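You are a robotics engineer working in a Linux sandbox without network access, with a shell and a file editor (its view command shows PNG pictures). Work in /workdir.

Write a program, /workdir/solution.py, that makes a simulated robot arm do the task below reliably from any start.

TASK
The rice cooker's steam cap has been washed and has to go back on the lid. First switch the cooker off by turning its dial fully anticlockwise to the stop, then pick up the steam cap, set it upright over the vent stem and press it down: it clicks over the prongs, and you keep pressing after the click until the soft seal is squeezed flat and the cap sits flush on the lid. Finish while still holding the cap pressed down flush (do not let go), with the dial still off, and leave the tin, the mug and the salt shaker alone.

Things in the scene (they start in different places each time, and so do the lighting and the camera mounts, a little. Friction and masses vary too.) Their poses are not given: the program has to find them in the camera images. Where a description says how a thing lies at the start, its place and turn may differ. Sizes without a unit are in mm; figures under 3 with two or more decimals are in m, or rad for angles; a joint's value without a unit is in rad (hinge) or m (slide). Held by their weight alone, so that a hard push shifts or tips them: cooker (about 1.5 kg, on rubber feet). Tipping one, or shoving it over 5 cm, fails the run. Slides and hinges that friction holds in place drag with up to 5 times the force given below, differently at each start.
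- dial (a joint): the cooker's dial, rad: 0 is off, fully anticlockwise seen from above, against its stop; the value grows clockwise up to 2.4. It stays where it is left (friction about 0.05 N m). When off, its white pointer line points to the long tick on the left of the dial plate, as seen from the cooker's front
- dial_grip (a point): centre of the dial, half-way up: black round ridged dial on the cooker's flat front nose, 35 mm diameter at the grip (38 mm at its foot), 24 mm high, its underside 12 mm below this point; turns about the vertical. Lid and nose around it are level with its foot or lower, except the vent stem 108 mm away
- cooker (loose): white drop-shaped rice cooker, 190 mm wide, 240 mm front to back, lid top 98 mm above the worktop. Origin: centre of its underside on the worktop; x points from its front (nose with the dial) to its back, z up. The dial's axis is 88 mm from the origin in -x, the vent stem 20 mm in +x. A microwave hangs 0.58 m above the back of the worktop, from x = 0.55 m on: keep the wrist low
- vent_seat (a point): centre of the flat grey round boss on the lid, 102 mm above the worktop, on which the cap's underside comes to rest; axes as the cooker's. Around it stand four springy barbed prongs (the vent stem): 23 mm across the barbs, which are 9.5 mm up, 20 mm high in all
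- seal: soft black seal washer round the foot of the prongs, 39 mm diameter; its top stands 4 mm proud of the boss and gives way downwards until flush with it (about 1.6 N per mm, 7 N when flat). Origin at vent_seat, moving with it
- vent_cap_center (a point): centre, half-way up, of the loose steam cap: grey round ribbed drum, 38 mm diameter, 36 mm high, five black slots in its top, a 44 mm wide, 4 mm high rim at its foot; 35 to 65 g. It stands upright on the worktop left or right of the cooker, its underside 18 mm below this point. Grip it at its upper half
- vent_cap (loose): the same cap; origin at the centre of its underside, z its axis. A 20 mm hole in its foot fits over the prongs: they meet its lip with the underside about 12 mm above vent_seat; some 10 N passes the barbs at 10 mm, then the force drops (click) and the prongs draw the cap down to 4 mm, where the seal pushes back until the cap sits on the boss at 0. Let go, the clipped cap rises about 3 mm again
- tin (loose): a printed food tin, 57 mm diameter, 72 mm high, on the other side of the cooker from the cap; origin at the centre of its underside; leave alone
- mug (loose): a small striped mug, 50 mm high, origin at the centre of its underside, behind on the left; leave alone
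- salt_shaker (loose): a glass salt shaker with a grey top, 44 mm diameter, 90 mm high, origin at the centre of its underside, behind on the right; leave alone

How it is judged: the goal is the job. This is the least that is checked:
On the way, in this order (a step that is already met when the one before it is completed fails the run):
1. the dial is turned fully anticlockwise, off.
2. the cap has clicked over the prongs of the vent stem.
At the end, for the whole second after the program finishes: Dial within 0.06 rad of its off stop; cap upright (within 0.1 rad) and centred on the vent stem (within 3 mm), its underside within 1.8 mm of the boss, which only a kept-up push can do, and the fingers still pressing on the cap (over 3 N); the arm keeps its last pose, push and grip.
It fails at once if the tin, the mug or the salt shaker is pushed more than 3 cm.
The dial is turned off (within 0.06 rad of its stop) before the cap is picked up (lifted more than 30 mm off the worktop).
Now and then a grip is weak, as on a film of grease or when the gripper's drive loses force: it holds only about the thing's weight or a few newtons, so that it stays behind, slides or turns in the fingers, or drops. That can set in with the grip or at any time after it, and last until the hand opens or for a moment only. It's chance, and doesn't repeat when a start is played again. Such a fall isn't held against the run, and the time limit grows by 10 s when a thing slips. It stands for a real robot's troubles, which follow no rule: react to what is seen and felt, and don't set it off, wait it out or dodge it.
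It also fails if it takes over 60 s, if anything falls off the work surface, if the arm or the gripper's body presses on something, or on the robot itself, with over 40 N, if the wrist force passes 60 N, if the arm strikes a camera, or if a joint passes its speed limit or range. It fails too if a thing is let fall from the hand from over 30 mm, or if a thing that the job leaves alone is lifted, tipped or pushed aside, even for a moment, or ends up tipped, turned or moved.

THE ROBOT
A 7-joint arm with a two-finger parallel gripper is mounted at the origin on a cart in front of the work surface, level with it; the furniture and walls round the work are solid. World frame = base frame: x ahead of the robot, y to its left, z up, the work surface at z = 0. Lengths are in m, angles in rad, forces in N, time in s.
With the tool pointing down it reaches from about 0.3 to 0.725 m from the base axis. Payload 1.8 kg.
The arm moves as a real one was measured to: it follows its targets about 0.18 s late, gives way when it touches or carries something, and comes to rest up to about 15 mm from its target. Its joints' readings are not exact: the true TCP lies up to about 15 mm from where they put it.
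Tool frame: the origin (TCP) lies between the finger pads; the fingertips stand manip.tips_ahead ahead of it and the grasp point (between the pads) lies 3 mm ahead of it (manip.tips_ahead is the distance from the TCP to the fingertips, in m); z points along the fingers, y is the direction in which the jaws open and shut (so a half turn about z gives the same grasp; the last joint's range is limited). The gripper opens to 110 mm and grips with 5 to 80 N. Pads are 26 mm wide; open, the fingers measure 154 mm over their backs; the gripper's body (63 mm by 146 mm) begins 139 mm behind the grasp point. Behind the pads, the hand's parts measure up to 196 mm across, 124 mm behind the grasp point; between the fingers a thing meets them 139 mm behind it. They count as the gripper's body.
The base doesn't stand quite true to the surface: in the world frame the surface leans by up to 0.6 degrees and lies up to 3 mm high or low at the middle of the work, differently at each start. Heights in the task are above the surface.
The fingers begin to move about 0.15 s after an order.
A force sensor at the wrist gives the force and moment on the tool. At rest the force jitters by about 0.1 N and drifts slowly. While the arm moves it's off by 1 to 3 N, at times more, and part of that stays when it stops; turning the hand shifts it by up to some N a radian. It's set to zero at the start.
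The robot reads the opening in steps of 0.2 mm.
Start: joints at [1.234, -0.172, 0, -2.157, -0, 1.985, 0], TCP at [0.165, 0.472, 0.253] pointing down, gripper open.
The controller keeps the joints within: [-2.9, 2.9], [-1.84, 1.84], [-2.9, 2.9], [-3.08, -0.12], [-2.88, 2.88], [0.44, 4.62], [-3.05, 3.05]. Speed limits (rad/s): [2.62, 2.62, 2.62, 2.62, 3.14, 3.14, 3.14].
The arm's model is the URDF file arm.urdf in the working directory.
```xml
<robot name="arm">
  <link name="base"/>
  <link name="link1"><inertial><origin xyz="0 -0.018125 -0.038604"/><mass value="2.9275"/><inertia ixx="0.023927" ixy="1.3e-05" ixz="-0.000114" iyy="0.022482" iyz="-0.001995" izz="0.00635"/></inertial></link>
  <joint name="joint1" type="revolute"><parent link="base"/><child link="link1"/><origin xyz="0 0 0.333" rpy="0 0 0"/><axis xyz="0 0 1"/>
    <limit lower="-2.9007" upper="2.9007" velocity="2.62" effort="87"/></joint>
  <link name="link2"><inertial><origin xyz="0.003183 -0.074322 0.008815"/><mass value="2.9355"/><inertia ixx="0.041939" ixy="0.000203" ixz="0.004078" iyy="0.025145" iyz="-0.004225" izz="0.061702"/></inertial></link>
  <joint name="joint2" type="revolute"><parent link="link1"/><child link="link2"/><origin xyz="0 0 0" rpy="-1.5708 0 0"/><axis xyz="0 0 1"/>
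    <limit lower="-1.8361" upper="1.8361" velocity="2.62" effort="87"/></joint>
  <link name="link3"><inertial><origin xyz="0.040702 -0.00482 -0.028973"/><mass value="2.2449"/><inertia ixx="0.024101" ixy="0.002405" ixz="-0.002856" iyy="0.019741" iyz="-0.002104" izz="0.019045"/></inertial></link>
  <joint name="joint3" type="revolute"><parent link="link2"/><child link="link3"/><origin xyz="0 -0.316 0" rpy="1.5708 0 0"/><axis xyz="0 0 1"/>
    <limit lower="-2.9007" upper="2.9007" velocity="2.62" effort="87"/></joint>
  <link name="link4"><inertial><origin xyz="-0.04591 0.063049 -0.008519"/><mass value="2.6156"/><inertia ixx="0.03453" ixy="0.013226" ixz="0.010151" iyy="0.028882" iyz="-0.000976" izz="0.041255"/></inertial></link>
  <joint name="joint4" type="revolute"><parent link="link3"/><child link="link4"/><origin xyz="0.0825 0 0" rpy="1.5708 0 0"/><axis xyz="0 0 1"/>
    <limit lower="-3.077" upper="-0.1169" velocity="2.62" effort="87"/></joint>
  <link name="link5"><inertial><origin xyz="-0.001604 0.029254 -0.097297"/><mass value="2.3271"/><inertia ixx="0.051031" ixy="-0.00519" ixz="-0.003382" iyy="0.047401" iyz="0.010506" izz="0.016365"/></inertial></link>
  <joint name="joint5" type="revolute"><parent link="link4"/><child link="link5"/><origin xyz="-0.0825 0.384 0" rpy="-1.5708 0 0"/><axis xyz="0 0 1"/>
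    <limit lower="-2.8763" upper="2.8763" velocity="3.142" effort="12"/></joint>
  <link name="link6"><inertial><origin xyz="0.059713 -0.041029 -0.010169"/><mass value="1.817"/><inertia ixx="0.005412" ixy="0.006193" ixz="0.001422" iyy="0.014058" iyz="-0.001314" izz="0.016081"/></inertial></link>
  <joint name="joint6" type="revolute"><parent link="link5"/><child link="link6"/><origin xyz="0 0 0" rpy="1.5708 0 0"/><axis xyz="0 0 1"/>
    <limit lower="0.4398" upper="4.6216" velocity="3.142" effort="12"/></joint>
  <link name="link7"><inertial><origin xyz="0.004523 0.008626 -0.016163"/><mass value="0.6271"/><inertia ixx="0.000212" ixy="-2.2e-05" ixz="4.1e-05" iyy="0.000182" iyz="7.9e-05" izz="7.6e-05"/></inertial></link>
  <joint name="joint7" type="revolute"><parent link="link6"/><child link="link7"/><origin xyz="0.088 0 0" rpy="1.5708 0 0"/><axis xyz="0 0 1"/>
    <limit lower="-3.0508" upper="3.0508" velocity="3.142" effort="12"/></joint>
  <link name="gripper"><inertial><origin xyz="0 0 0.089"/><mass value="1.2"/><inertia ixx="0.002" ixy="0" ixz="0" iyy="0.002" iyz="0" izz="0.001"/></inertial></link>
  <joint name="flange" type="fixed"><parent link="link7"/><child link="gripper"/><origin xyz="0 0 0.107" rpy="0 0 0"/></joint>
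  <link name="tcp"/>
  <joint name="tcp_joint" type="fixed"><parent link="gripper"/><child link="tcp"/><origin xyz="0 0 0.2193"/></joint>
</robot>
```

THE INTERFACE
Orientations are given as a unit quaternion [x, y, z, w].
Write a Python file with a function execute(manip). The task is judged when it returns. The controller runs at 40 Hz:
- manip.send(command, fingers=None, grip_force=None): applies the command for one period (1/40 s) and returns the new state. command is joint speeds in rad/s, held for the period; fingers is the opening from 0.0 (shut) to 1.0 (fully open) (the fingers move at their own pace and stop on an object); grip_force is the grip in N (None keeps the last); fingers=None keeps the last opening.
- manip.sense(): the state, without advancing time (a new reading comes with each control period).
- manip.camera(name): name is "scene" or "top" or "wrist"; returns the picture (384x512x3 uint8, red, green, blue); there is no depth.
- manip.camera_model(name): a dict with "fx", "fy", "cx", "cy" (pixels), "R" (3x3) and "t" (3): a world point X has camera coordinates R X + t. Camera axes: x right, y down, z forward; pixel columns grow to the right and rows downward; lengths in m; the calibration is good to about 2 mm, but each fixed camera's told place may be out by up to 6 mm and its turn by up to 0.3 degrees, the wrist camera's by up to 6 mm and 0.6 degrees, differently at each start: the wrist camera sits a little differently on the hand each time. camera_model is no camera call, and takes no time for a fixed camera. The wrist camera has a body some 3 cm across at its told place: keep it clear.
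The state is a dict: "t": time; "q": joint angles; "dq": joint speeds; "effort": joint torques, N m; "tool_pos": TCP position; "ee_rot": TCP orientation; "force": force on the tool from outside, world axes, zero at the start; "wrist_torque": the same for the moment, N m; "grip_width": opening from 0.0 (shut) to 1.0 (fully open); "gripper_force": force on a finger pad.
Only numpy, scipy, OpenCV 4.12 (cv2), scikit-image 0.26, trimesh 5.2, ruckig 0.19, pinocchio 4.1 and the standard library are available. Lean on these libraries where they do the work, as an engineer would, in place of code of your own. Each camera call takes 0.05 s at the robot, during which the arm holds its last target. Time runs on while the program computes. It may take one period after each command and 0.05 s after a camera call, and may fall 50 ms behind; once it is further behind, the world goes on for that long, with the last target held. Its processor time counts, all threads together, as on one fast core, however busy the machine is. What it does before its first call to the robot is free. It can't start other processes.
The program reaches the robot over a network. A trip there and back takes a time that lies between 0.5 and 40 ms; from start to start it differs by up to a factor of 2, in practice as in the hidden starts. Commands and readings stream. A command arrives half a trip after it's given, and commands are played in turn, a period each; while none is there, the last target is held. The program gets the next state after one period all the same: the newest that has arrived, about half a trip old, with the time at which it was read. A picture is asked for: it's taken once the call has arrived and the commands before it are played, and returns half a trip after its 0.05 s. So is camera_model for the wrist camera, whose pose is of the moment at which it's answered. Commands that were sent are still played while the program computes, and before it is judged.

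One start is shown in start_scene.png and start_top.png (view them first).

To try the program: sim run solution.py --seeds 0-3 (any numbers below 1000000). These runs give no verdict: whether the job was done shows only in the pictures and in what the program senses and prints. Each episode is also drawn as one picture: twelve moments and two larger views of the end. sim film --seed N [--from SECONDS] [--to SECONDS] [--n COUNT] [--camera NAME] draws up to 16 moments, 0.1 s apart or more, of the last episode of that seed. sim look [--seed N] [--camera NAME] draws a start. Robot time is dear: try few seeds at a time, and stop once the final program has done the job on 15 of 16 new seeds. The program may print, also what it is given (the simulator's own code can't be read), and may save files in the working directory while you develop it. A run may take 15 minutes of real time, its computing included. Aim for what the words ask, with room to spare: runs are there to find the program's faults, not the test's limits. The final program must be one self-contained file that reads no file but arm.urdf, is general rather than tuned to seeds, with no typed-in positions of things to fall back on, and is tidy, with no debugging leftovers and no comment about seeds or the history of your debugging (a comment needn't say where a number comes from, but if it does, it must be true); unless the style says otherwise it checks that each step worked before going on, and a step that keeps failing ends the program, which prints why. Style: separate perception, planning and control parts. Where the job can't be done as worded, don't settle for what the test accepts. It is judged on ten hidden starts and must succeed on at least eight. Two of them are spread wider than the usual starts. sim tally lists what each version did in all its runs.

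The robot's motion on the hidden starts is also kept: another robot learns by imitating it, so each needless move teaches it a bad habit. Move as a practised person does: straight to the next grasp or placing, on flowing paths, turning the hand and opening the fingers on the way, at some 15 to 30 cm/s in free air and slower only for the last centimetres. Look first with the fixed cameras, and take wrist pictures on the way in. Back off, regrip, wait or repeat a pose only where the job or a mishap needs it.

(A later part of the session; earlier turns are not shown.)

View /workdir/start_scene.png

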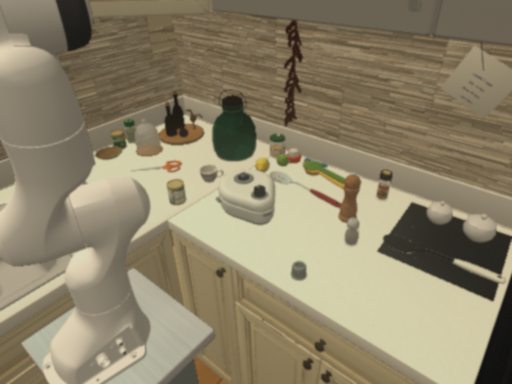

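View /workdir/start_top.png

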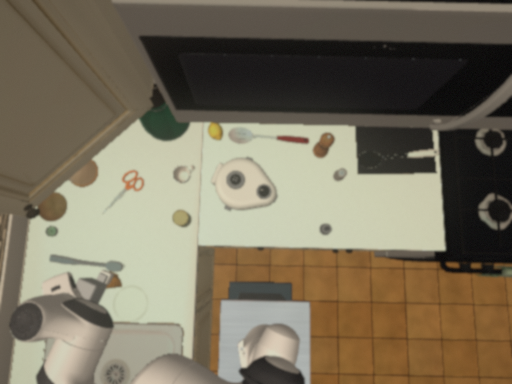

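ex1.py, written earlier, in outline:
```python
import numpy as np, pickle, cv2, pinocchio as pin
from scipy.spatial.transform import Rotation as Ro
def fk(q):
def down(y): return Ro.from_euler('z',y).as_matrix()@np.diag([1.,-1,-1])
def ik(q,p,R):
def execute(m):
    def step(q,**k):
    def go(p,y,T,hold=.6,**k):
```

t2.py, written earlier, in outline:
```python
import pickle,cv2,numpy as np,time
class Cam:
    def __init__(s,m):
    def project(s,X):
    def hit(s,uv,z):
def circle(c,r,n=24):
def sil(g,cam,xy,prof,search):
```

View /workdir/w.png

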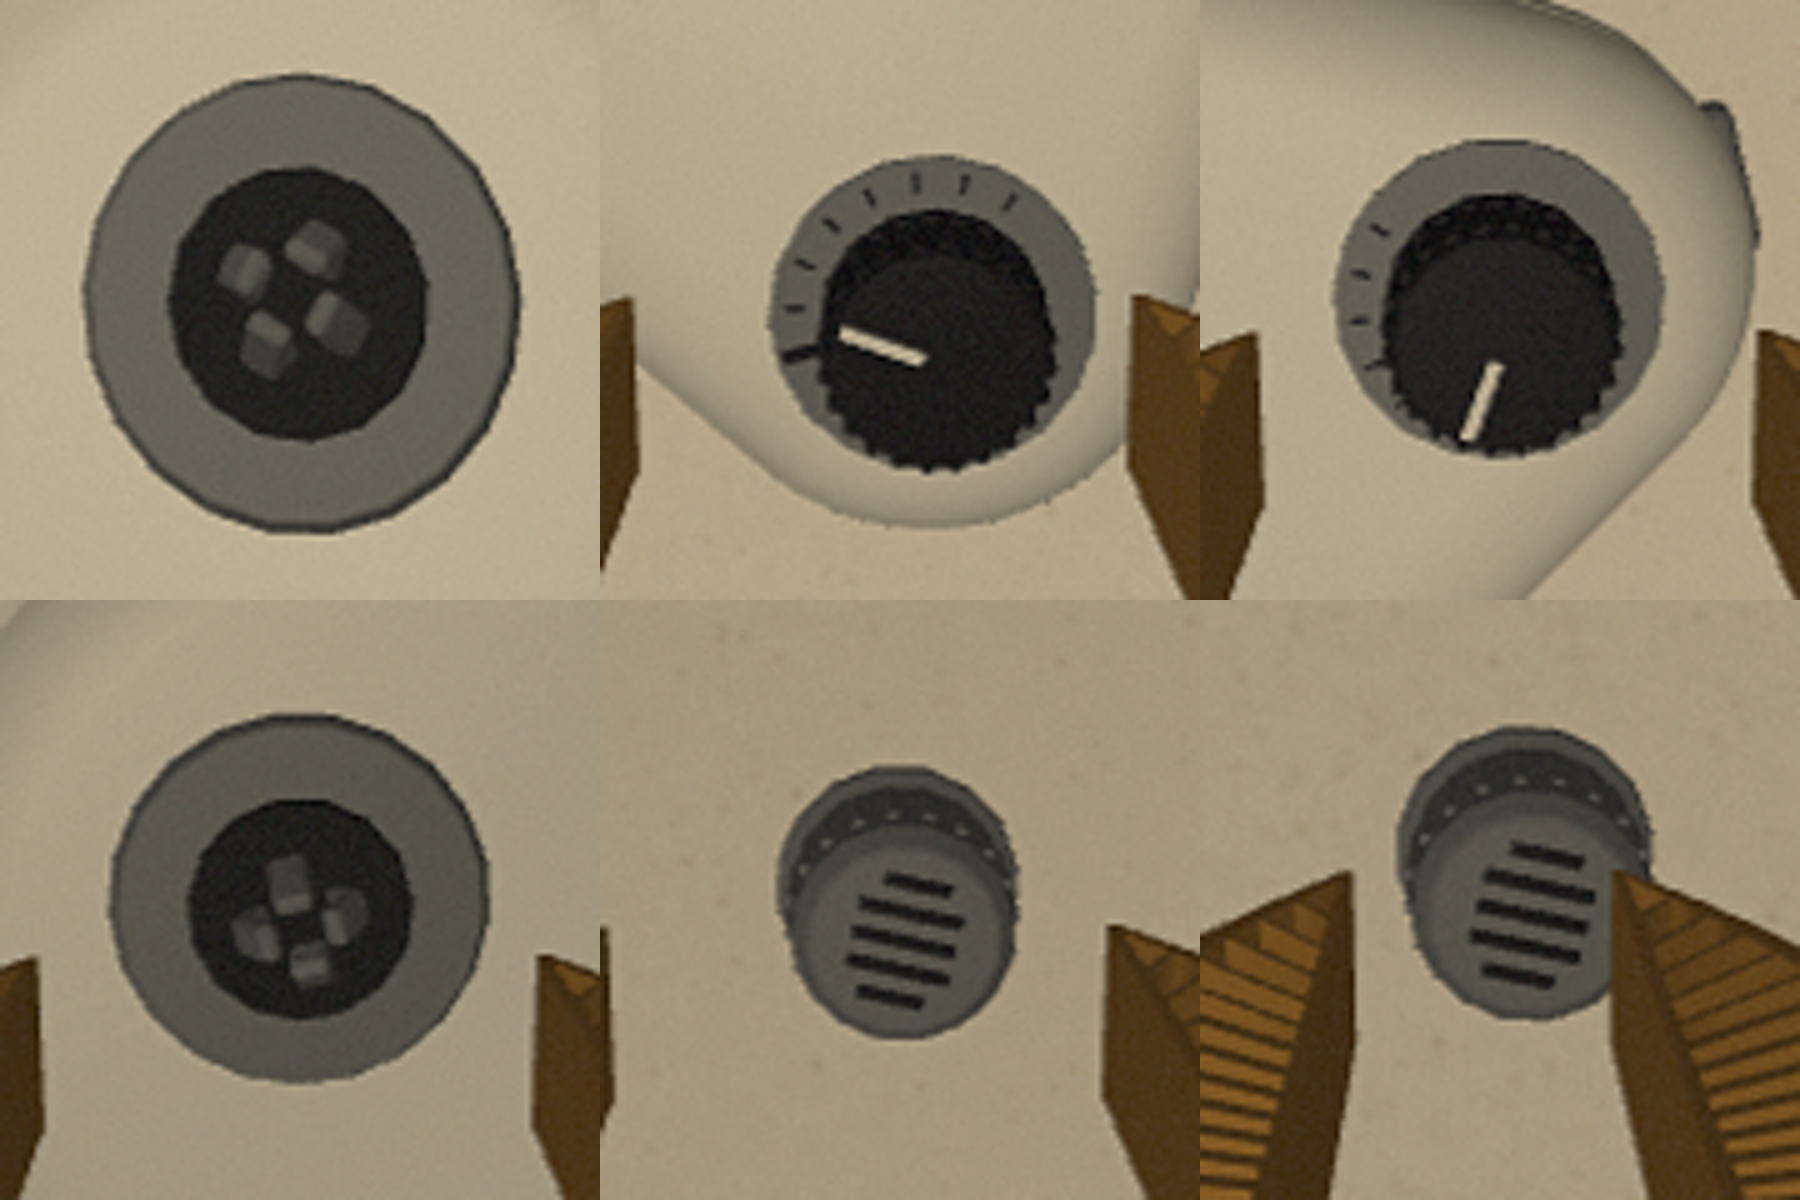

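```bash
cd /workdir; cat > id.py <<'E'
import pickle,numpy as np
from ex1 import *
np.set_printoptions(precision=2,suppress=True,linewidth=200)
log,pics=pickle.load(open('data/ex1.pkl','rb'))
t=np.array([s['t'] for s,q in log]);Q=np.array([s['q'] for s,q in log]);V=np.array([s['dq'] for s,q in log]);E=np.array([s['effort'] for s,q in log]);T=np.array([q for s,q in log])
print(np.diff(t)[np.diff(t)>.03], t[:5]*1e3)
G=np.array([pin.computeGeneralizedGravity(model,data,q).copy() for q in Q])
for i in range(0,300,15):print(t[i].round(2),E[i]-G[i],V[i],(T[i]-Q[i])*1e3)
A=np.gradient(V,t,axis=0)
ID=np.array([pin.rnea(model,data,q,v,a).copy() for q,v,a in zip(Q,V,A)])
for d in (0,1,2,3):
  e=np.roll(T,d,0)-Q
  for j in range(7):
    m=(abs(V[:,j])>.02);m[:5]=0
    if m.sum()<10: continue
    X=np.c_[V[m,j],np.sign(V[m,j]),A[m,j],np.ones(m.sum())];c=np.linalg.lstsq(X,e[m,j],rcond=None)[0]
    print(d,j,c*1e3,(X@c-e[m,j]).std()*1e3)
E
python id.py
```

View /workdir/pics/film_27_0.png

```text
[0.12 0.13 0.12 0.12 0.12 0.12 0.12 0.12] [116.7 141.7 166.7 191.7 216.7]
0.12 [-0.   -0.05  0.04 -0.31  0.07 -0.13  0.13] [ 0. -0. -0.  0. -0.  0.  0.] [-0.03  1.75  0.03  2.31 -0.02 -2.45 -0.07]
0.49 [-1.2  -0.93 -0.98 -1.11 -0.17 -0.49  0.33] [-0.04 -0.   -0.01 -0.   -0.    0.   -0.  ] [-24.39 -34.93  -2.26 -36.76  -0.89  -0.07   9.74]
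0.87 [-1.47 -2.86 -1.26 -1.62 -0.21 -0.72  0.48] [-0.36 -0.32 -0.05 -0.33  0.   -0.02  0.04] [ -99.46 -140.02   -1.45 -133.56   -5.66   -0.65   29.92]
1.24 [-1.03 -1.35 -0.45 -1.61 -0.91 -0.51  0.11] [-0.83 -0.49 -0.08 -0.42 -0.01 -0.06  0.  ] [-200.74 -135.39    6.93 -120.91  -16.6    -3.57   -3.52]
1.62 [-0.23 -0.3  -0.07 -1.41 -0.73 -0.15 -0.65] [-1.14 -0.04 -0.01 -0.04 -0.   -0.   -0.21] [-241.97    5.03   24.8    -5.81   -3.01   14.12  -61.56]
1.99 [ 0.66  1.76  1.83  1.22 -0.09  0.38 -0.44] [-0.79  0.32  0.03  0.25  0.    0.11 -0.09] [-160.5   122.38   41.52  104.08    8.46    9.09  -26.28]
2.37 [ 0.14 -0.03  1.4   0.76  0.38  0.18 -0.43] [-0.31  0.31  0.05  0.27  0.    0.    0.  ] [-65.38  70.1   32.48  70.77  13.12  -6.45 -12.08]
2.74 [-0.81  0.45  0.76  1.03  0.5  -0.08 -0.07] [-0.02  0.02  0.03  0.03 -0.   -0.   -0.  ] [-21.92  18.65  20.19  24.42  13.93  -6.51 -11.44]
3.12 [-1.05  0.7   0.3   1.01  0.62  0.15  0.02] [-0. -0. -0. -0. -0. -0. -0.] [-20.26  17.88  15.76  22.19  13.93  -6.51 -11.44]
3.59 [-1.19  0.99  0.31  0.43  0.82  0.14  0.69] [-0.02  0.    0.   -0.    0.   -0.    0.05] [-21.9   22.08  18.38  10.3   14.71   9.65  70.04]
3.97 [-0.89  1.61  0.6  -2.23  0.83  0.35  0.62] [-0.01  0.12  0.01 -0.08  0.    0.19  1.04] [-18.38  24.7   18.86 -39.61  15.42  66.98 260.56]
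4.34 [-0.83  0.13  0.29 -0.77  0.78  0.47  0.4 ] [-0.    0.08 -0.   -0.1  -0.    0.17  0.83] [-13.32   6.51  13.82 -27.74  14.4   43.87 154.15]
4.72 [-0.78  0.44  0.22 -1.26  0.84  0.47  0.47] [-0.    0.   -0.   -0.   -0.    0.01  0.08] [-11.83  -2.64  12.38 -13.77  14.07  21.31  23.73]
5.09 [-0.72  0.47  0.32 -1.21  0.82  0.36  0.51] [ 0. -0.  0.  0. -0. -0.  0.] [-11.83  -2.64  12.38 -13.77  14.07  20.85  14.11]
5.58 [-0.75  1.69  0.29 -1.95  0.92  0.5   0.59] [-0.    0.01  0.   -0.05  0.    0.07  0.  ] [-11.55  13.32  12.11 -29.72  14.01  50.91  13.58]
5.95 [-0.67  0.56  0.33 -1.02  0.82  0.47  0.48] [ 0.    0.09 -0.   -0.07  0.    0.15  0.  ] [-11.55  11.26  12.11 -19.8   14.01  39.1   13.33]
6.32 [-0.82  0.41  0.24 -1.11  0.84  0.48  0.45] [ 0.  0. -0. -0. -0.  0.  0.] [-11.55  -1.7   12.11 -12.37  14.01  20.7   13.13]
6.8 [-0.78  0.43  0.28 -1.22  0.82  0.37  0.54] [-0. -0.  0. -0.  0.  0.  0.] [-11.37  -1.7   11.93 -12.38  13.98  20.41   8.84]
7.18 [-0.18  0.5   0.31 -1.12  0.28  0.48 -0.71] [ 0.    0.    0.01  0.   -0.   -0.   -0.63] [  -7.07   -1.7     5.26  -12.38   13.17   20.39 -233.64]
7.55 [ 0.05  0.47  0.24 -1.25  0.3   0.25 -0.54] [ 0.    0.    0.   -0.    0.    0.   -1.76] [  -4.76   -1.7     2.17  -12.38   12.73   19.73 -443.71]
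0 0 [200.12  10.25  13.37  -4.6 ] 5.185551938449953
0 1 [244.29  19.36  28.84 -10.81] 13.087783302003226
0 2 [193.93   1.15  34.24  13.28] 8.8559874753922
0 3 [264.21  18.16  23.76   5.84] 8.821787124347486
0 4 [100.4    4.08  14.37  -4.08] 0.4988662624759464
0 5 [194.85  16.62  17.93  -0.87] 12.739078040264085
0 6 [220.3   19.58  15.87  -6.64] 10.794456112654037
1 0 [177.33   9.78   9.    -4.1 ] 4.744543883064822
1 1 [230.35  17.96  23.91 -10.23] 12.41147518372209
1 2 [176.75   1.58  32.45  13.26] 8.755647278452567
1 3 [247.48  17.42  18.61   5.57] 8.15206701420746
1 4 [93.35  4.14 12.95 -4.14] 0.43984395670620796
1 5 [181.62  16.08  14.52  -1.19] 12.537880687985837
1 6 [198.68  18.35  11.17  -6.69] 9.255261932953085
2 0 [153.89   9.4    5.1   -3.72] 4.52952803019677
2 1 [214.66  16.7   19.24  -9.67] 11.868140652111153
2 2 [158.93   2.01  30.77  13.24] 8.674288649909501
2 3 [229.04  16.8   13.73   5.37] 7.662119734144168
2 4 [85.55  4.18 11.59 -4.18] 0.3822942437325304
2 5 [166.24  15.61  11.2   -1.47] 12.383159174619802
2 6 [175.98  17.46   6.88  -6.76] 8.302598844257583
3 0 [129.87   9.09   1.69  -3.46] 4.454651573915078
3 1 [197.3   15.6   14.9   -9.14] 11.442150716816952
3 2 [140.63   2.42  29.23  13.21] 8.610216832977786
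3 3 [208.98  16.28   9.17   5.21] 7.3393299778673295
3 4 [77.22  4.18 10.33 -4.18] 0.32721705973106635
3 5 [148.73  15.23   8.03  -1.71] 12.264256602879733
3 6 [152.28  16.89   3.05  -6.84] 7.835171917587447
```

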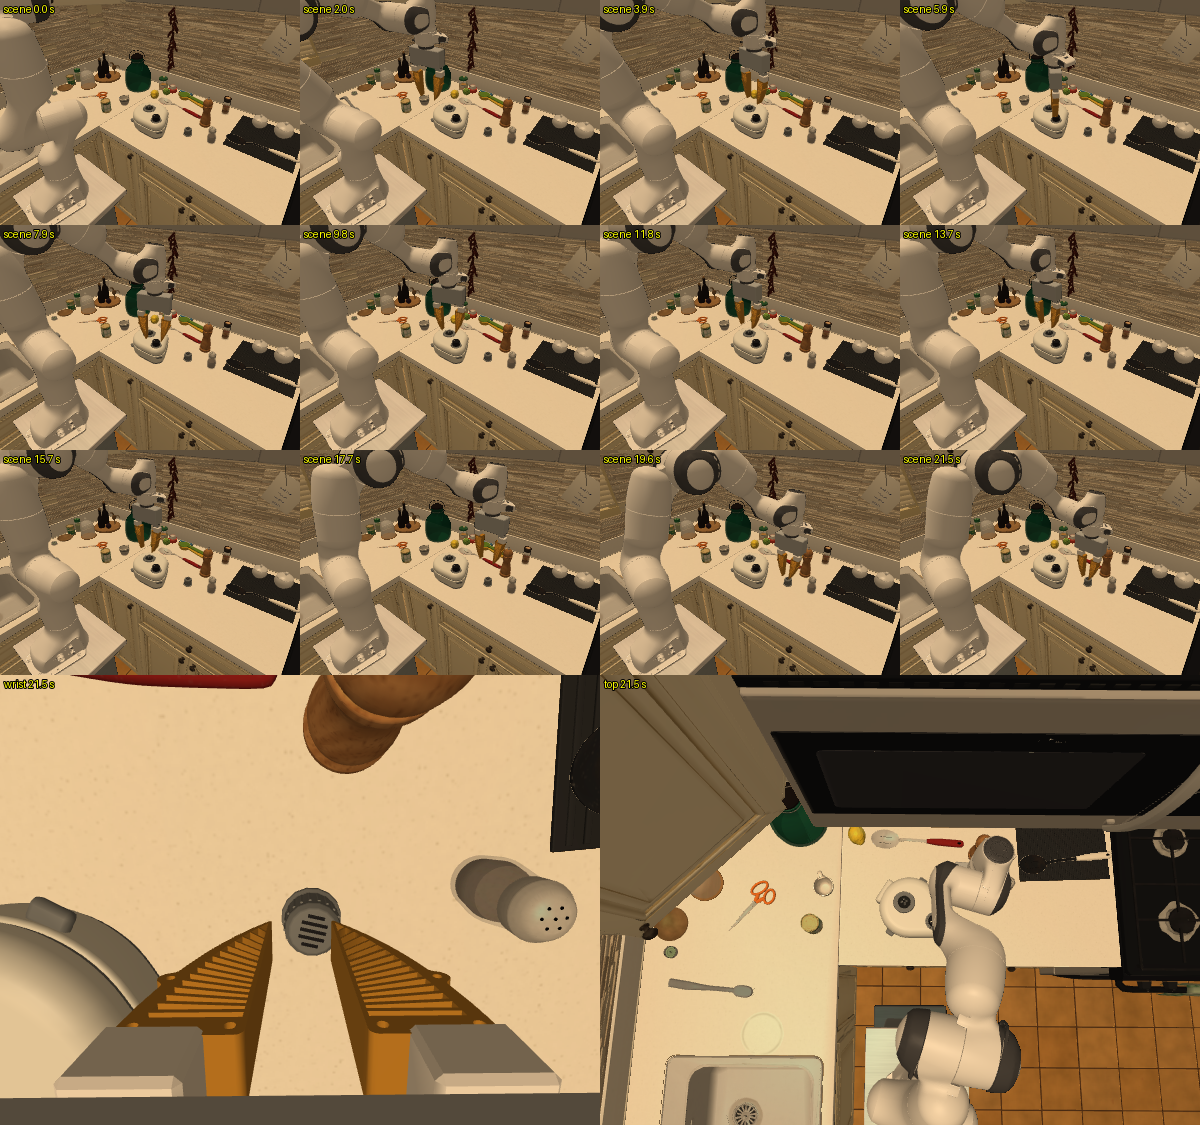

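```bash
cd /workdir; cat > id2.py <<'E'
import pickle,numpy as np
from ex1 import *
from scipy.optimize import nnls,lsq_linear
np.set_printoptions(precision=2,suppress=True,linewidth=200)
log,pics=pickle.load(open('data/ex1.pkl','rb'))
t=np.array([s['t'] for s,q in log]);Q=np.array([s['q'] for s,q in log]);V=np.array([s['dq'] for s,q in log]);E=np.array([s['effort'] for s,q in log]);T=np.array([q for s,q in log])
G=np.array([pin.computeGeneralizedGravity(model,data,q).copy() for q in Q])
F8=model.getFrameId('gripper')
for d in (0,1,2,3,4):
  e=np.roll(T,d,0)-Q;X=[];Y=[]
  for i in range(5,len(t)):
    J=pin.computeFrameJacobian(model,data,Q[i],F8,pin.LOCAL_WORLD_ALIGNED);A=J[:3].T@J[:3];B=J[3:].T@J[3:]
    X.append(np.c_[np.diag(e[i]),A@e[i],B@e[i],-np.diag(V[i]),-A@V[i],-B@V[i],np.eye(7)]);Y.append(E[i]-G[i])
  X=np.vstack(X);Y=np.hstack(Y);c=np.linalg.lstsq(X,Y,rcond=None)[0];print(d,c[:9],c[9:18],c[18:],(X@c-Y).std(),Y.std())
E
python id2.py
```

```text
0 [ 32.88  24.11  50.93  28.21  41.69  20.93   7.55 168.43   3.9 ] [ 8.28  4.71  9.73  7.02  1.01  2.98  1.42 23.57  0.85] [-0.21  0.28 -0.16 -0.36  0.04 -0.1   0.11] 0.2710552057336116 0.840158402155823
1 [ 36.9   25.91  50.34  29.28  40.13  22.31   9.32 222.02   6.49] [ 8.18  5.16  9.86  7.27  2.22  3.02  1.7  28.47  1.25] [-0.19  0.24 -0.15 -0.37  0.03 -0.09  0.11] 0.2124969114122692 0.840158402155823
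2 [ 39.87  27.74  49.16  28.82  37.41  23.47  10.64 291.19   9.98] [ 7.64  5.65  9.18  7.1   3.15  2.9   1.83 33.14  1.67] [-0.16  0.19 -0.15 -0.36  0.03 -0.09  0.1 ] 0.1438238242059261 0.840158402155823
3 [ 40.67  30.13  48.17  26.28  34.95  24.7   10.7  371.55  13.41] [ 6.6   6.24  7.32  6.44  3.44  2.67  1.68 36.09  1.91] [-0.16  0.13 -0.15 -0.34  0.03 -0.09  0.09] 0.0827285869721829 0.840158402155823
4 [ 38.19  33.62  48.52  21.76  35.01  26.38   9.47 449.03  15.29] [ 5.12  6.86  4.1   5.36  2.85  2.36  1.32 35.33  1.75] [-0.17  0.07 -0.16 -0.3   0.01 -0.09  0.08] 0.10368209654948178 0.840158402155823
```

```bash
cd /workdir; cat > lsim.py <<'E'
import pickle,numpy as np
from ex1 import *
np.set_printoptions(precision=2,suppress=True,linewidth=200)
F8=model.getFrameId('gripper');model.armature[:]=0.1
KQ=np.array([40,30,50,25,35,25,10.]);DQ=np.array([6,6,6,6,3,2.5,1.6])
class Sim:
    def __init__(s,q,delay=3,fr=1.):
        s.q=q.copy();s.v=np.zeros(7);s.T=[q.copy()]*(delay+1);s.fr=fr*np.array([.65,.7,.65,.8,.5,.4,.4]);s.b=np.array([.17,-.1,.15,.35,0,.1,-.1]);s.d=model.createData()
    def step(s,qt):
        s.T=s.T[1:]+[qt.copy()];J=pin.computeFrameJacobian(model,s.d,s.q,F8,pin.LOCAL_WORLD_ALIGNED);A=J[:3].T@J[:3];B=J[3:].T@J[3:]
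        K=np.diag(KQ)+400*A+15*B;D=np.diag(DQ)+37*A+2*B;M=pin.crba(model,s.d,s.q);M=np.triu(M)+np.triu(M,1).T;h=.005
        for i in range(5):
            H=M+h*D;rhs=M@s.v+h*(K@(s.T[0]-s.q)+s.b);v=s.v.copy()
            for it in range(6):
                for j in range(7):
                    r=rhs[j]-H[j]@v+H[j,j]*v[j];v[j]=np.sign(r)*max(abs(r)-h*s.fr[j],0)/H[j,j]
            s.v=v;s.q=s.q+h*v
        return s.q.copy()
def stiff(q):
    J=pin.computeFrameJacobian(model,data,q,F8,pin.LOCAL_WORLD_ALIGNED);return np.diag(KQ)+400*J[:3].T@J[:3]+15*J[3:].T@J[3:]
def mj(u):u=np.clip(u,0,1);return u**3*(10-15*u+6*u*u)
def trial(kp,ki,lead,delay,ff,fr=1,kd=0,ahead=0.):
    q=np.array([1.234,-.172,0,-2.157,0,1.985,0]);p0=fk(q)[0];sim=Sim(q,delay,fr)
    mv=[(0,2.8,[.31,-.52,0,-1.5]),(.8,2,[0,0,-.09,0]),(2.6,.4,[.006,-.005,0,0]),(3.,.7,[0,0,-.04,0]),(4.5,.7,[0,0,.04,0]),(4.8,1.3,[.05,-.2,0,.5]),(5.5,1.3,[0,0,-.09,0]),(6.7,.4,[-.003,.002,0,0]),(6.8,.7,[0,0,-.04,0])]
    ref=lambda t:np.r_[p0,1.234]+sum(mj((t-a)/T)*np.array(d) for a,T,d in mv)
    I=np.zeros(7);qr=q.copy();ql=q.copy();qm=q.copy();out=[];cm=[]
    for i in range(330):
        t=i/40;r=ref(t);qr=ik(qr,r[:3],down(r[3]));r2=ref(t+lead);qo=ql;ql=ik(ql,r2[:3],down(r2[3]));v=(ql-qo)*40
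        e=qr-qm;I=np.clip(I+ki*np.clip(e,-.01,.01)/40,-.04,.04)
        c=ql+kp*e+I+np.linalg.solve(stiff(qr),ff*np.array([.65,.7,.65,.8,.5,.4,.4])*np.tanh(v/.03));cm.append(c)
        qm=sim.step(c);p,R=fk(qm);r=ref(t+.025);out.append(np.r_[(p-r[:3])*1e3,pin.log3(R@down(r[3]).T)*57.3])
    o=np.array(out);n=lambda a,b,s=slice(0,3):np.linalg.norm(o[int(a*40):int(b*40),s],axis=1).max()
    return np.array([n(0,8),n(3.2,3.7,slice(0,2)),n(3.7,3.9),n(3.9,4.2),n(7,7.5,slice(0,2)),n(7.5,7.7),n(7.7,8.2),n(7.5,8,slice(3,5)),np.abs(np.diff(cm,2,axis=0)).sum()])
if __name__=='__main__':
    log,pics=pickle.load(open('data/ex1.pkl','rb'))
    for dl in (1,2,3):
        sim=Sim(log[0][0]['q'],dl);E=[]
        for s,q in log[:125]: E.append(fk(sim.step(q))[0]-s['tool_pos'])
        print(dl,np.std(E,0)*1e3)
    for kp,ki in ((0,0),(.5,2),(1,2),(1,4),(1.5,4),(2,5)):
        for lead in (.19,.22):
            for ff in (0,.7):
                print(kp,ki,lead,ff,trial(kp,ki,lead,3,ff),trial(kp,ki,lead,4,ff,1.3))
E
python lsim.py
```

```text
1 [ 3.61 11.7   0.69]
2 [2.25 7.82 0.63]
3 [2.23 3.96 0.58]
0 0 0.19 0 [14.92  3.01  1.36  1.38  3.11  1.29  1.25  0.65  0.42] [24.35  5.21  2.53  2.26  3.41  1.44  1.31  0.84  0.42]
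0 0 0.19 0.7 [10.65  1.97  1.64  1.63  3.67  2.43  2.31  0.57  0.66] [20.54  2.85  2.05  2.02  3.97  2.09  2.09  0.78  0.66]
0 0 0.22 0 [9.9  2.47 1.37 1.38 2.75 1.29 1.25 0.65 0.42] [15.63  4.69  2.26  2.26  3.07  1.31  1.31  0.84  0.42]
0 0 0.22 0.7 [8.62 1.96 1.63 1.63 3.34 2.43 2.29 0.57 0.65] [11.51  2.49  2.03  2.02  3.63  2.1   2.1   0.78  0.65]
0.5 2 0.19 0 [11.12  2.79  5.15  3.32  2.52  6.29  2.84  0.33  0.48] [17.15  3.11  7.43  5.4   4.42  8.56  5.78  0.58  0.51]
0.5 2 0.19 0.7 [8.96 2.19 4.49 1.86 2.72 5.98 1.79 0.41 0.7 ] [14.96  3.28  6.55  4.1   3.25  7.38  4.16  0.44  0.73]
0.5 2 0.22 0 [7.49 3.16 3.36 2.71 1.9  4.39 1.89 0.26 0.46] [11.61  3.17  5.17  4.08  3.25  6.41  4.21  0.41  0.48]
0.5 2 0.22 0.7 [5.67 2.64 2.29 1.33 2.54 3.99 1.34 0.4  0.67] [9.8  2.97 4.09 2.76 3.18 5.81 3.47 0.41 0.69]
1 2 0.19 0 [9.45 2.63 5.21 2.57 2.56 6.94 4.   0.64 0.57] [15.4   3.45  8.62  3.32  3.2   9.98  5.42  0.86  0.63]
1 2 0.19 0.7 [7.8  1.96 4.61 1.94 2.62 6.76 4.01 0.55 0.78] [12.87  3.43  7.77  3.36  2.92  9.73  5.43  0.82  0.81]
1 2 0.22 0 [6.39 2.84 3.34 2.17 1.66 4.76 2.68 0.41 0.52] [11.08  3.34  6.04  2.69  2.51  7.49  4.02  0.64  0.57]
1 2 0.22 0.7 [4.53 2.16 2.58 1.33 2.01 4.13 2.46 0.38 0.73] [9.17 2.81 5.09 2.19 2.35 6.81 3.29 0.46 0.75]
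1 4 0.19 0 [11.46  3.48  5.53  3.61  3.17  7.93  7.08  0.97  0.61] [18.8   4.62  8.84  4.42  3.47 11.86  9.62  1.35  0.69]
1 4 0.19 0.7 [8.56 2.52 5.45 3.38 2.92 7.53 6.15 0.74 0.81] [16.14  4.21  8.11  4.38  3.5  11.43  9.32  1.21  0.86]
1 4 0.22 0 [7.34 3.43 3.49 3.1  1.66 6.16 4.51 0.69 0.55] [14.38  4.83  5.88  4.37  2.39  9.64  7.02  1.08  0.62]
1 4 0.22 0.7 [5.2  2.43 3.07 2.36 1.88 4.51 3.65 0.36 0.75] [10.15  3.67  5.17  3.82  2.42  7.39  5.    0.67  0.77]
1.5 4 0.19 0 [10.09  2.9   4.8   4.61  2.85  6.37  6.07  0.71  0.88] [20.52  3.95 10.83  9.12 12.38 18.56 20.82  1.01  1.5 ]
1.5 4 0.19 0.7 [7.48 2.26 4.15 4.54 2.79 5.16 4.35 0.54 0.95] [21.41  3.46 10.21  9.67 11.24 19.39 21.41  0.97  1.59]
1.5 4 0.22 0 [7.21 2.91 2.69 2.83 2.47 5.23 5.07 0.62 0.77] [21.47  4.6   9.63  8.57 12.16 19.51 21.89  1.06  1.42]
1.5 4 0.22 0.7 [5.83 2.41 2.16 2.21 1.96 4.03 4.06 0.41 0.88] [18.59  4.01  8.88  8.73  9.98 16.9  19.09  1.03  1.39]
2 5 0.19 0 [817.32  16.57  21.85  25.44 535.68 562.8  817.32   9.57  24.94] [1581.15  153.    157.3   282.62 1576.76 1547.55 1667.25  173.8   945.59]
2 5 0.19 0.7 [200.18   4.78   9.6    9.57 127.54 160.43 251.47   2.99   7.55] [1679.11  126.69  139.28  236.89 1025.39 1354.72 1471.81  173.56  678.32]
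2 5 0.22 0 [ 945.62   20.11   23.75   29.76  674.52  786.81 1103.01   10.66   32.26] [1459.37  162.44  182.23  312.63 1435.56 1335.97 1429.48  165.94  913.06]
2 5 0.22 0.7 [378.64   7.33   8.64  10.31 247.23 304.9  478.47   4.    11.89] [1619.94  118.14  151.57  229.12 1489.87 1109.45 1349.04  172.11  588.88]
```

```bash
cd /workdir; cat > id3.py <<'E'
from lsim import *
import lsim
from scipy.optimize import least_squares
log,pics=pickle.load(open('data/ex1.pkl','rb'))
t=np.array([s['t'] for s,q in log]);Q=np.array([s['q'] for s,q in log]);T=np.array([q for s,q in log])
tt=np.arange(t[0],t[-1],.025);idx=np.searchsorted(t,tt+1e-3)-1;T=T[idx];Qm=np.array([np.interp(tt,t,Q[:,j]) for j in range(7)]).T
keep=np.r_[0:270,330:420,590:780]
def res(x,dl):
    lsim.DQ[:]=x[:7];sim=Sim(Qm[0],dl);sim.fr=x[7:14];sim.b=x[14:21];model.armature[:]=x[21]
    return (np.array([sim.step(q) for q in T[:450]])-Qm[:450]).ravel()*1e3
for dl in (3,4):
    r=least_squares(res,np.r_[6,6,6,6,3,2.5,1.6,.65,.7,.65,.8,.5,.4,.4,.17,-.1,.15,.35,0,.1,-.1,.1],args=(dl,),diff_step=1e-2,max_nfev=8,x_scale=np.r_[[3]*7,[.3]*14,.1])
    print(dl,r.x,r.fun.reshape(-1,7).std(0))
E
time python id3.py
```

```text
3 [ 7.1   7.1   1.64  6.62 -2.44  3.19  1.74  0.63  1.47  0.75  1.19  1.27  0.46  0.51  0.42  0.58  0.22 -0.01  0.06  0.02  0.03  0.05] [1.09 0.62 1.49 0.95 0.47 0.96 3.91]
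4 [ 5.97  7.28  5.94  7.35  3.16  2.55  1.13  0.67  0.8   0.66  0.92  0.64  0.47  0.51  0.22 -0.12  0.1   0.31 -0.08  0.1   0.05  0.  ] [1.4  3.29 2.42 3.19 2.57 1.41 4.54]
/workdir/lsim.py:16: RuntimeWarning: overflow encountered in scalar divide
  r=rhs[j]-H[j]@v+H[j,j]*v[j];v[j]=np.sign(r)*max(abs(r)-h*s.fr[j],0)/H[j,j]
/workdir/lsim.py:16: RuntimeWarning: invalid value encountered in matmul
  r=rhs[j]-H[j]@v+H[j,j]*v[j];v[j]=np.sign(r)*max(abs(r)-h*s.fr[j],0)/H[j,j]
/workdir/id3.py:10: RuntimeWarning: overflow encountered in multiply
  return (np.array([sim.step(q) for q in T[:450]])-Qm[:450]).ravel()*1e3

real	3m40.491s
user	3m44.400s
sys	0m0.282s
```

```bash
cd /workdir; cat > ls2.py <<'E'
from lsim import *
import lsim
lsim.DQ[:]=[7,7,5,6.6,3,3.1,1.74];model.armature[:]=.05
FR=np.array([.65,1,.7,1,.6,.47,.5]);DD=np.array([6.5,7,6,6.5,3,3,1.7])
def trial(kp,ki,lead,delay,ff,fr=1,ma=1,eps=.03):
    q=np.array([1.234,-.172,0,-2.157,0,1.985,0]);p0=fk(q)[0];sim=Sim(q,delay);sim.fr=fr*np.array([.63,1.3,.75,1.1,.8,.46,.5]);sim.b=np.array([.4,.4,.2,.2,.06,.05,.03])
    mv=[(0.2,2.6,[.31,-.52,0,-1.5]),(.8,2,[0,0,-.09,0]),(2.6,.4,[.006,-.005,0,0]),(3.,.7,[0,0,-.04,0]),(4.5,.7,[0,0,.04,0]),(4.8,1.3,[.05,-.2,0,.5]),(5.5,1.3,[0,0,-.09,0]),(6.7,.4,[-.003,.002,0,0]),(6.8,.7,[0,0,-.04,0])]
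    ref=lambda t:np.r_[p0,1.234]+sum(mj((t-a)/T)*np.array(d) for a,T,d in mv)
    I=np.zeros(7);qr=q.copy();qm=q.copy();out=[];cm=[]
    def IK(q,t): r=ref(t);return ik(q,r[:3],down(r[3]))
    for i in range(330):
        t=i/40;qr=IK(qr,t);a,b,c=[IK(qr,t+lead+h) for h in(-.05,0,.05)];v=(c-a)/.1;acc=(a+c-2*b)/.0025
        J=pin.computeFrameJacobian(model,data,b,F8,pin.LOCAL_WORLD_ALIGNED);A=J[:3].T@J[:3];B=J[3:].T@J[3:]
        M=pin.crba(model,data,b);M=np.triu(M)+np.triu(M,1).T
        tau=(np.diag(DD)+37*A+2*B)@v+ma*M@acc+ff*FR*np.tanh(v/eps)
        e=qr-qm;I=np.clip(I+ki*np.clip(e,-.005,.005)/40,-.04,.04)
        c=b+kp*e+I+np.linalg.solve(stiff(b),tau);cm.append(c)
        qm=sim.step(c);p,R=fk(qm);r=ref(t+.025);out.append(np.r_[(p-r[:3])*1e3,pin.log3(R@down(r[3]).T)*57.3])
    o=np.array(out);n=lambda a,b,s=slice(0,3):np.linalg.norm(o[int(a*40):int(b*40),s],axis=1).max()
    return np.array([n(0,8),n(3.2,3.7,slice(0,2)),n(3.7,3.9),n(3.9,4.2),n(7,7.5,slice(0,2)),n(7.5,7.7),n(7.7,8.2),n(7.5,8,slice(3,5)),np.abs(np.diff(cm,2,axis=0)).sum()])
for kp,ki in ((0,0),(.5,2),(1,2),(1,4)):
  for lead in (.09,.11):
    for ff,ma,eps in ((0,1,.03),(.8,1,.03),(.8,1,.015),(.8,0,.03)):
        print(kp,ki,lead,ff,ma,eps,trial(kp,ki,lead,3,ff,1,ma,eps),trial(kp,ki,lead,4,ff,1.3,ma,eps))
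E
python ls2.py
```

```text
0 0 0.09 0 1 0.03 [11.1   4.9   4.85  4.8   1.81  4.18  4.14  0.94  0.56] [22.73  8.09  6.92  6.71  2.24  5.77  5.69  1.21  0.56]
0 0 0.09 0.8 1 0.03 [5.81 1.79 2.11 2.11 2.55 2.6  2.6  0.6  0.81] [17.68  2.93  3.7   3.71  2.95  3.75  3.75  0.94  0.81]
0 0 0.09 0.8 1 0.015 [5.8  1.76 2.02 2.02 1.96 2.03 2.03 0.49 0.97] [17.67  2.77  3.56  3.56  2.37  3.2   3.2   0.83  0.97]
0 0 0.09 0.8 0 0.03 [11.08  2.05  4.77  4.77  4.01  5.32  5.32  0.63  0.84] [21.42  2.69  3.77  3.77  4.51  4.24  4.24  0.98  0.84]
0 0 0.11 0 1 0.03 [8.27 4.46 4.82 4.8  1.75 4.16 4.15 0.94 0.56] [15.35  7.7   6.84  6.71  2.14  5.74  5.7   1.21  0.56]
0 0 0.11 0.8 1 0.03 [8.26 1.8  2.11 2.11 2.49 2.54 2.54 0.57 0.82] [9.42 2.65 3.71 3.71 2.86 3.68 3.68 0.91 0.82]
0 0 0.11 0.8 1 0.015 [8.35 1.77 2.02 2.02 1.92 1.99 1.99 0.46 0.98] [9.39 2.5  3.56 3.56 2.25 3.14 3.14 0.8  0.98]
0 0 0.11 0.8 0 0.03 [13.53  2.04  4.77  4.77  3.75  5.33  5.33  0.62  0.85] [13.85  2.46  3.77  3.77  4.28  4.26  4.26  0.96  0.85]
0.5 2 0.09 0 1 0.03 [8.67 2.34 1.73 1.84 1.73 1.42 0.86 0.07 0.6 ] [14.46  4.2   1.67  2.14  2.9   0.92  1.    0.11  0.62]
0.5 2 0.09 0.8 1 0.03 [4.02 1.5  0.73 0.73 0.92 1.07 1.08 0.3  0.83] [11.71  2.21  1.57  1.56  0.76  0.98  0.98  0.36  0.86]
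0.5 2 0.09 0.8 1 0.015 [4.08 1.45 0.62 0.62 0.91 1.02 1.02 0.38 0.99] [11.75  1.9   1.52  1.51  0.82  1.12  1.46  0.45  1.02]
0.5 2 0.09 0.8 0 0.03 [10.76  1.51  6.95  3.83  3.08  5.73  1.74  0.5   0.88] [16.09  2.29  7.69  5.81  3.4   7.89  5.02  0.63  0.91]
0.5 2 0.11 0 1 0.03 [8.25 2.1  2.36 2.08 1.73 2.6  0.85 0.08 0.59] [11.75  3.94  2.12  2.31  2.55  1.96  1.12  0.09  0.61]
0.5 2 0.11 0.8 1 0.03 [4.94 1.44 1.91 1.91 1.25 2.59 2.47 0.27 0.83] [6.46 2.17 1.23 1.22 1.19 1.26 1.5  0.31 0.86]
0.5 2 0.11 0.8 1 0.015 [4.89 1.5  1.83 1.83 1.34 2.39 2.29 0.31 0.99] [6.49 1.88 0.85 0.84 0.99 1.   1.02 0.39 1.02]
0.5 2 0.11 0.8 0 0.03 [9.44 1.5  5.85 3.5  2.66 5.02 1.75 0.4  0.88] [12.98  2.46  6.53  5.21  3.07  6.87  4.43  0.56  0.9 ]
1 2 0.09 0 1 0.03 [7.94 2.64 1.22 1.22 1.17 0.53 0.58 0.07 0.65] [11.98  3.34  1.42  1.28  0.85  0.66  0.65  0.21  0.7 ]
1 2 0.09 0.8 1 0.03 [3.65 1.39 0.67 0.67 1.03 0.71 0.81 0.3  0.86] [9.38 2.3  2.06 2.04 0.91 1.52 1.61 0.38 0.9 ]
1 2 0.09 0.8 1 0.015 [3.21 1.2  0.4  0.4  0.89 0.84 0.83 0.35 1.02] [9.34 2.07 2.12 2.1  0.97 1.8  1.91 0.45 1.06]
1 2 0.09 0.8 0 0.03 [8.7  1.77 5.94 2.51 2.6  6.3  4.   0.73 0.93] [14.2   2.24  9.24  3.59  3.72 10.11  4.94  0.91  1.  ]
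1 2 0.11 0 1 0.03 [7.17 2.45 1.8  1.58 1.44 0.91 0.88 0.09 0.64] [9.83 3.28 1.   1.01 1.43 1.43 0.67 0.14 0.69]
1 2 0.11 0.8 1 0.03 [3.89 1.36 2.22 2.11 1.3  1.39 1.06 0.31 0.87] [5.41 2.37 0.68 0.65 1.84 1.46 1.45 0.35 0.9 ]
1 2 0.11 0.8 1 0.015 [3.87 1.29 1.8  1.8  1.23 1.36 1.13 0.34 1.02] [5.37 2.16 0.59 0.54 1.49 1.29 1.28 0.41 1.07]
1 2 0.11 0.8 0 0.03 [7.45 1.62 4.57 1.75 2.27 4.92 3.27 0.59 0.91] [11.3   2.48  7.64  2.83  3.01  8.34  3.98  0.78  0.98]
1 4 0.09 0 1 0.03 [6.3  3.28 1.83 1.83 0.88 1.43 1.37 0.09 0.66] [11.47  3.66  2.82  2.43  2.54  2.13  1.54  0.33  0.71]
1 4 0.09 0.8 1 0.03 [3.91 2.12 1.19 1.19 1.   0.44 0.42 0.1  0.87] [9.2  2.85 2.81 2.81 1.13 2.03 2.03 0.11 0.91]
1 4 0.09 0.8 1 0.015 [3.25 1.81 1.22 1.22 0.76 0.61 0.54 0.06 1.03] [9.21 2.53 2.8  2.8  1.31 2.23 2.2  0.08 1.07]
1 4 0.09 0.8 0 0.03 [10.48  2.18  6.81  3.05  2.72  6.5   5.65  0.81  0.95] [16.96  2.87 10.96  4.39  3.67 10.81  6.28  1.05  1.02]
1 4 0.11 0 1 0.03 [7.28 3.42 2.37 2.21 1.67 2.32 2.25 0.11 0.66] [9.71 3.68 1.46 1.55 1.65 2.45 2.65 0.22 0.71]
1 4 0.11 0.8 1 0.03 [4.4  2.5  2.91 2.35 1.58 1.54 1.21 0.32 0.88] [6.12 3.24 1.53 1.53 1.58 1.17 0.55 0.19 0.91]
1 4 0.11 0.8 1 0.015 [4.49 2.26 2.61 2.47 1.18 1.44 0.77 0.22 1.04] [5.89 3.01 1.35 1.35 1.42 1.09 0.47 0.13 1.07]
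1 4 0.11 0.8 0 0.03 [7.58 2.14 4.87 2.13 2.28 5.12 4.87 0.71 0.93] [14.09  3.23  9.04  3.63  2.88  8.85  6.01  1.01  1.  ]
```

```bash
cd /workdir; cat > m1.py <<'E'
import pickle,cv2,numpy as np
from t2 import Cam
from scipy.optimize import least_squares
from scipy.spatial.transform import Rotation as Ro
np.set_printoptions(precision=2,suppress=True,linewidth=200)
log,pics=pickle.load(open('data/ex1.pkl','rb'))
def edges(im,c,r0,r1,ang):
    g=im.astype(np.float32).mean(2);d=np.c_[np.cos(ang),np.sin(ang)];rs=np.arange(r0,r1,.25)
    P=(c+d[:,None]*rs[None,:,None]).astype(np.float32);v=cv2.remap(cv2.GaussianBlur(g,(0,0),.7),P[...,0],P[...,1],cv2.INTER_CUBIC)
    gr=np.gradient(v,axis=1);gr=cv2.GaussianBlur(gr,(7,1),1.5);return c+d*rs[gr.argmax(1)][:,None]
def circ(cam,uv,z):
    P=np.array([cam.hit(u,z) for u in uv])[:,:2]*1e3
    r=least_squares(lambda x:np.linalg.norm(P-x[:2],axis=1)-x[2],np.r_[P.mean(0),20],loss='cauchy',f_scale=.3);return np.r_[r.x,np.median(abs(r.fun))]
A=np.linspace(0,2*np.pi,90);top=np.linspace(np.pi-.3,2*np.pi+.3,60)
for i,c,rb,rs in((1,(180,131),32,19),(4,(234,80),44,26),(5,(264,197),37,22),(6,(269,204),37,22)):
    im,m,s=pics[i];cam=Cam(m);print(i,'boss',circ(cam,edges(im,np.array(c),rb-5,rb+5,A),.102),'seal',circ(cam,edges(im,np.array(c),rs-4,rs+4,A),.105))
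for i,c,r,r2 in((1,(269,181),25,17),(2,(260,194),29,21),(3,(260,203),32,24),(4,(271,213),32,24)):
    im,m,s=pics[i];cam=Cam(m);print(i,'plate',circ(cam,edges(im,np.array(c),r-3,r+4,top),.098),'foot',circ(cam,edges(im,np.array(c),r2-4,r2+3,top),.098))
for i,c,r in((7,(268,181),18),(8,(270,201),24),(9,(270,207),26)):
    im,m,s=pics[i];cam=Cam(m);print(i,'rim',circ(cam,edges(im,np.array(c),r-4,r+4,top[8:-8]),.0),'top',circ(cam,edges(im,np.array(c)+[0,r*.35],r-7,r+2,top[10:-10]-np.pi),.034))
im=pics[0][0];cv2.imwrite('w.png',np.hstack([cv2.resize(im[190:290,x:x+100],None,fx=8,fy=8,interpolation=cv2.INTER_NEAREST) for x in(110,320)])[...,::-1])
im,m,s=pics[0];cam=Cam(m);R=Ro.from_quat(s['ee_rot']).as_matrix()
for x in(.013,-.013):
  for y in(.055,-.055):print(x,y,cam.project(s['tool_pos']+R@[x,y,.022]))
print(cam.R@R, R.T@(cam.pos-s['tool_pos'])*1e3)
E
python m1.py
```

View /workdir/w.png

```text
1 boss [526.53  34.84  34.07   0.13] seal [526.38  35.47  19.95   0.13]
4 boss [529.41  33.91  34.22   0.1 ] seal [529.48  34.37  20.02   0.12]
5 boss [529.74  33.55  34.4    0.1 ] seal [529.03  33.48  20.21   0.12]
6 boss [529.8   32.95  34.38   0.11] seal [529.05  32.87  20.22   0.11]
1 plate [470.62 -60.92  28.22   0.14] foot [469.83 -61.08  19.65   0.19]
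2 plate [471.49 -53.37  28.41   0.11] foot [470.61 -52.71  19.88   0.16]
3 plate [471.14 -52.09  28.62   0.1 ] foot [470.4  -51.46  19.94   0.15]
4 plate [473.67 -63.56  28.52   0.1 ] foot [473.16 -64.29  19.83   0.13]
7 rim [ 578.96 -181.95   22.51    0.13] top [ 579.49 -181.72   18.96    0.1 ]
8 rim [ 579.09 -179.78   22.72    0.08] top [ 579.4  -179.51   18.94    0.06]
9 rim [ 578.91 -179.26   22.96    0.11] top [ 579.7  -179.2    19.26    0.17]
0.013 0.055 [334.3  201.31]
0.013 -0.055 [182.57 201.37]
-0.013 0.055 [332.53 235.23]
-0.013 -0.055 [184.43 235.29]
[[-0.    1.   -0.  ]
 [-0.98 -0.   -0.22]
 [-0.22  0.    0.98]] [  70.35    0.91 -200.39]
```

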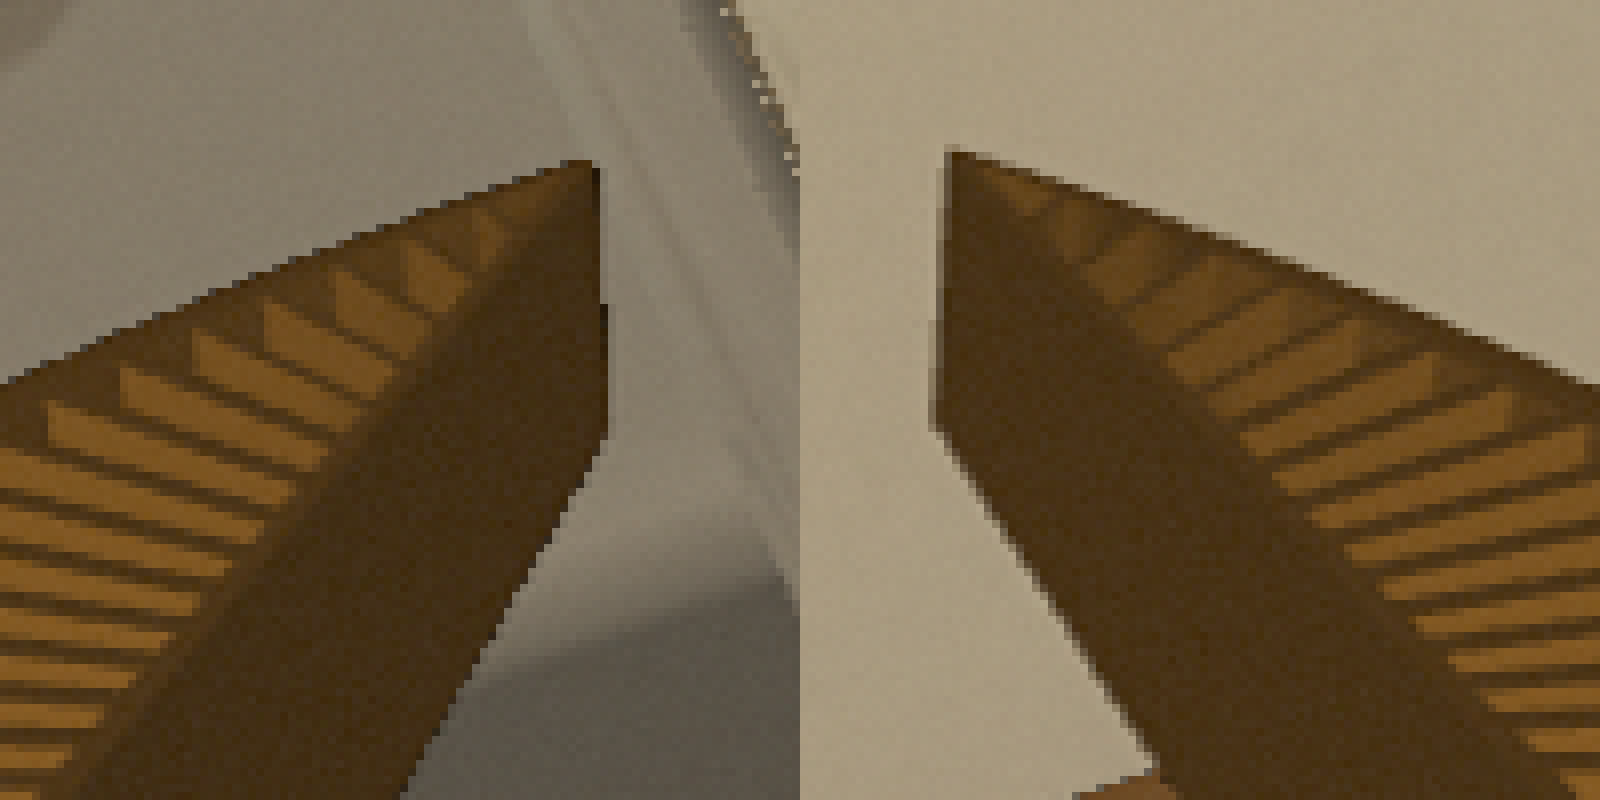

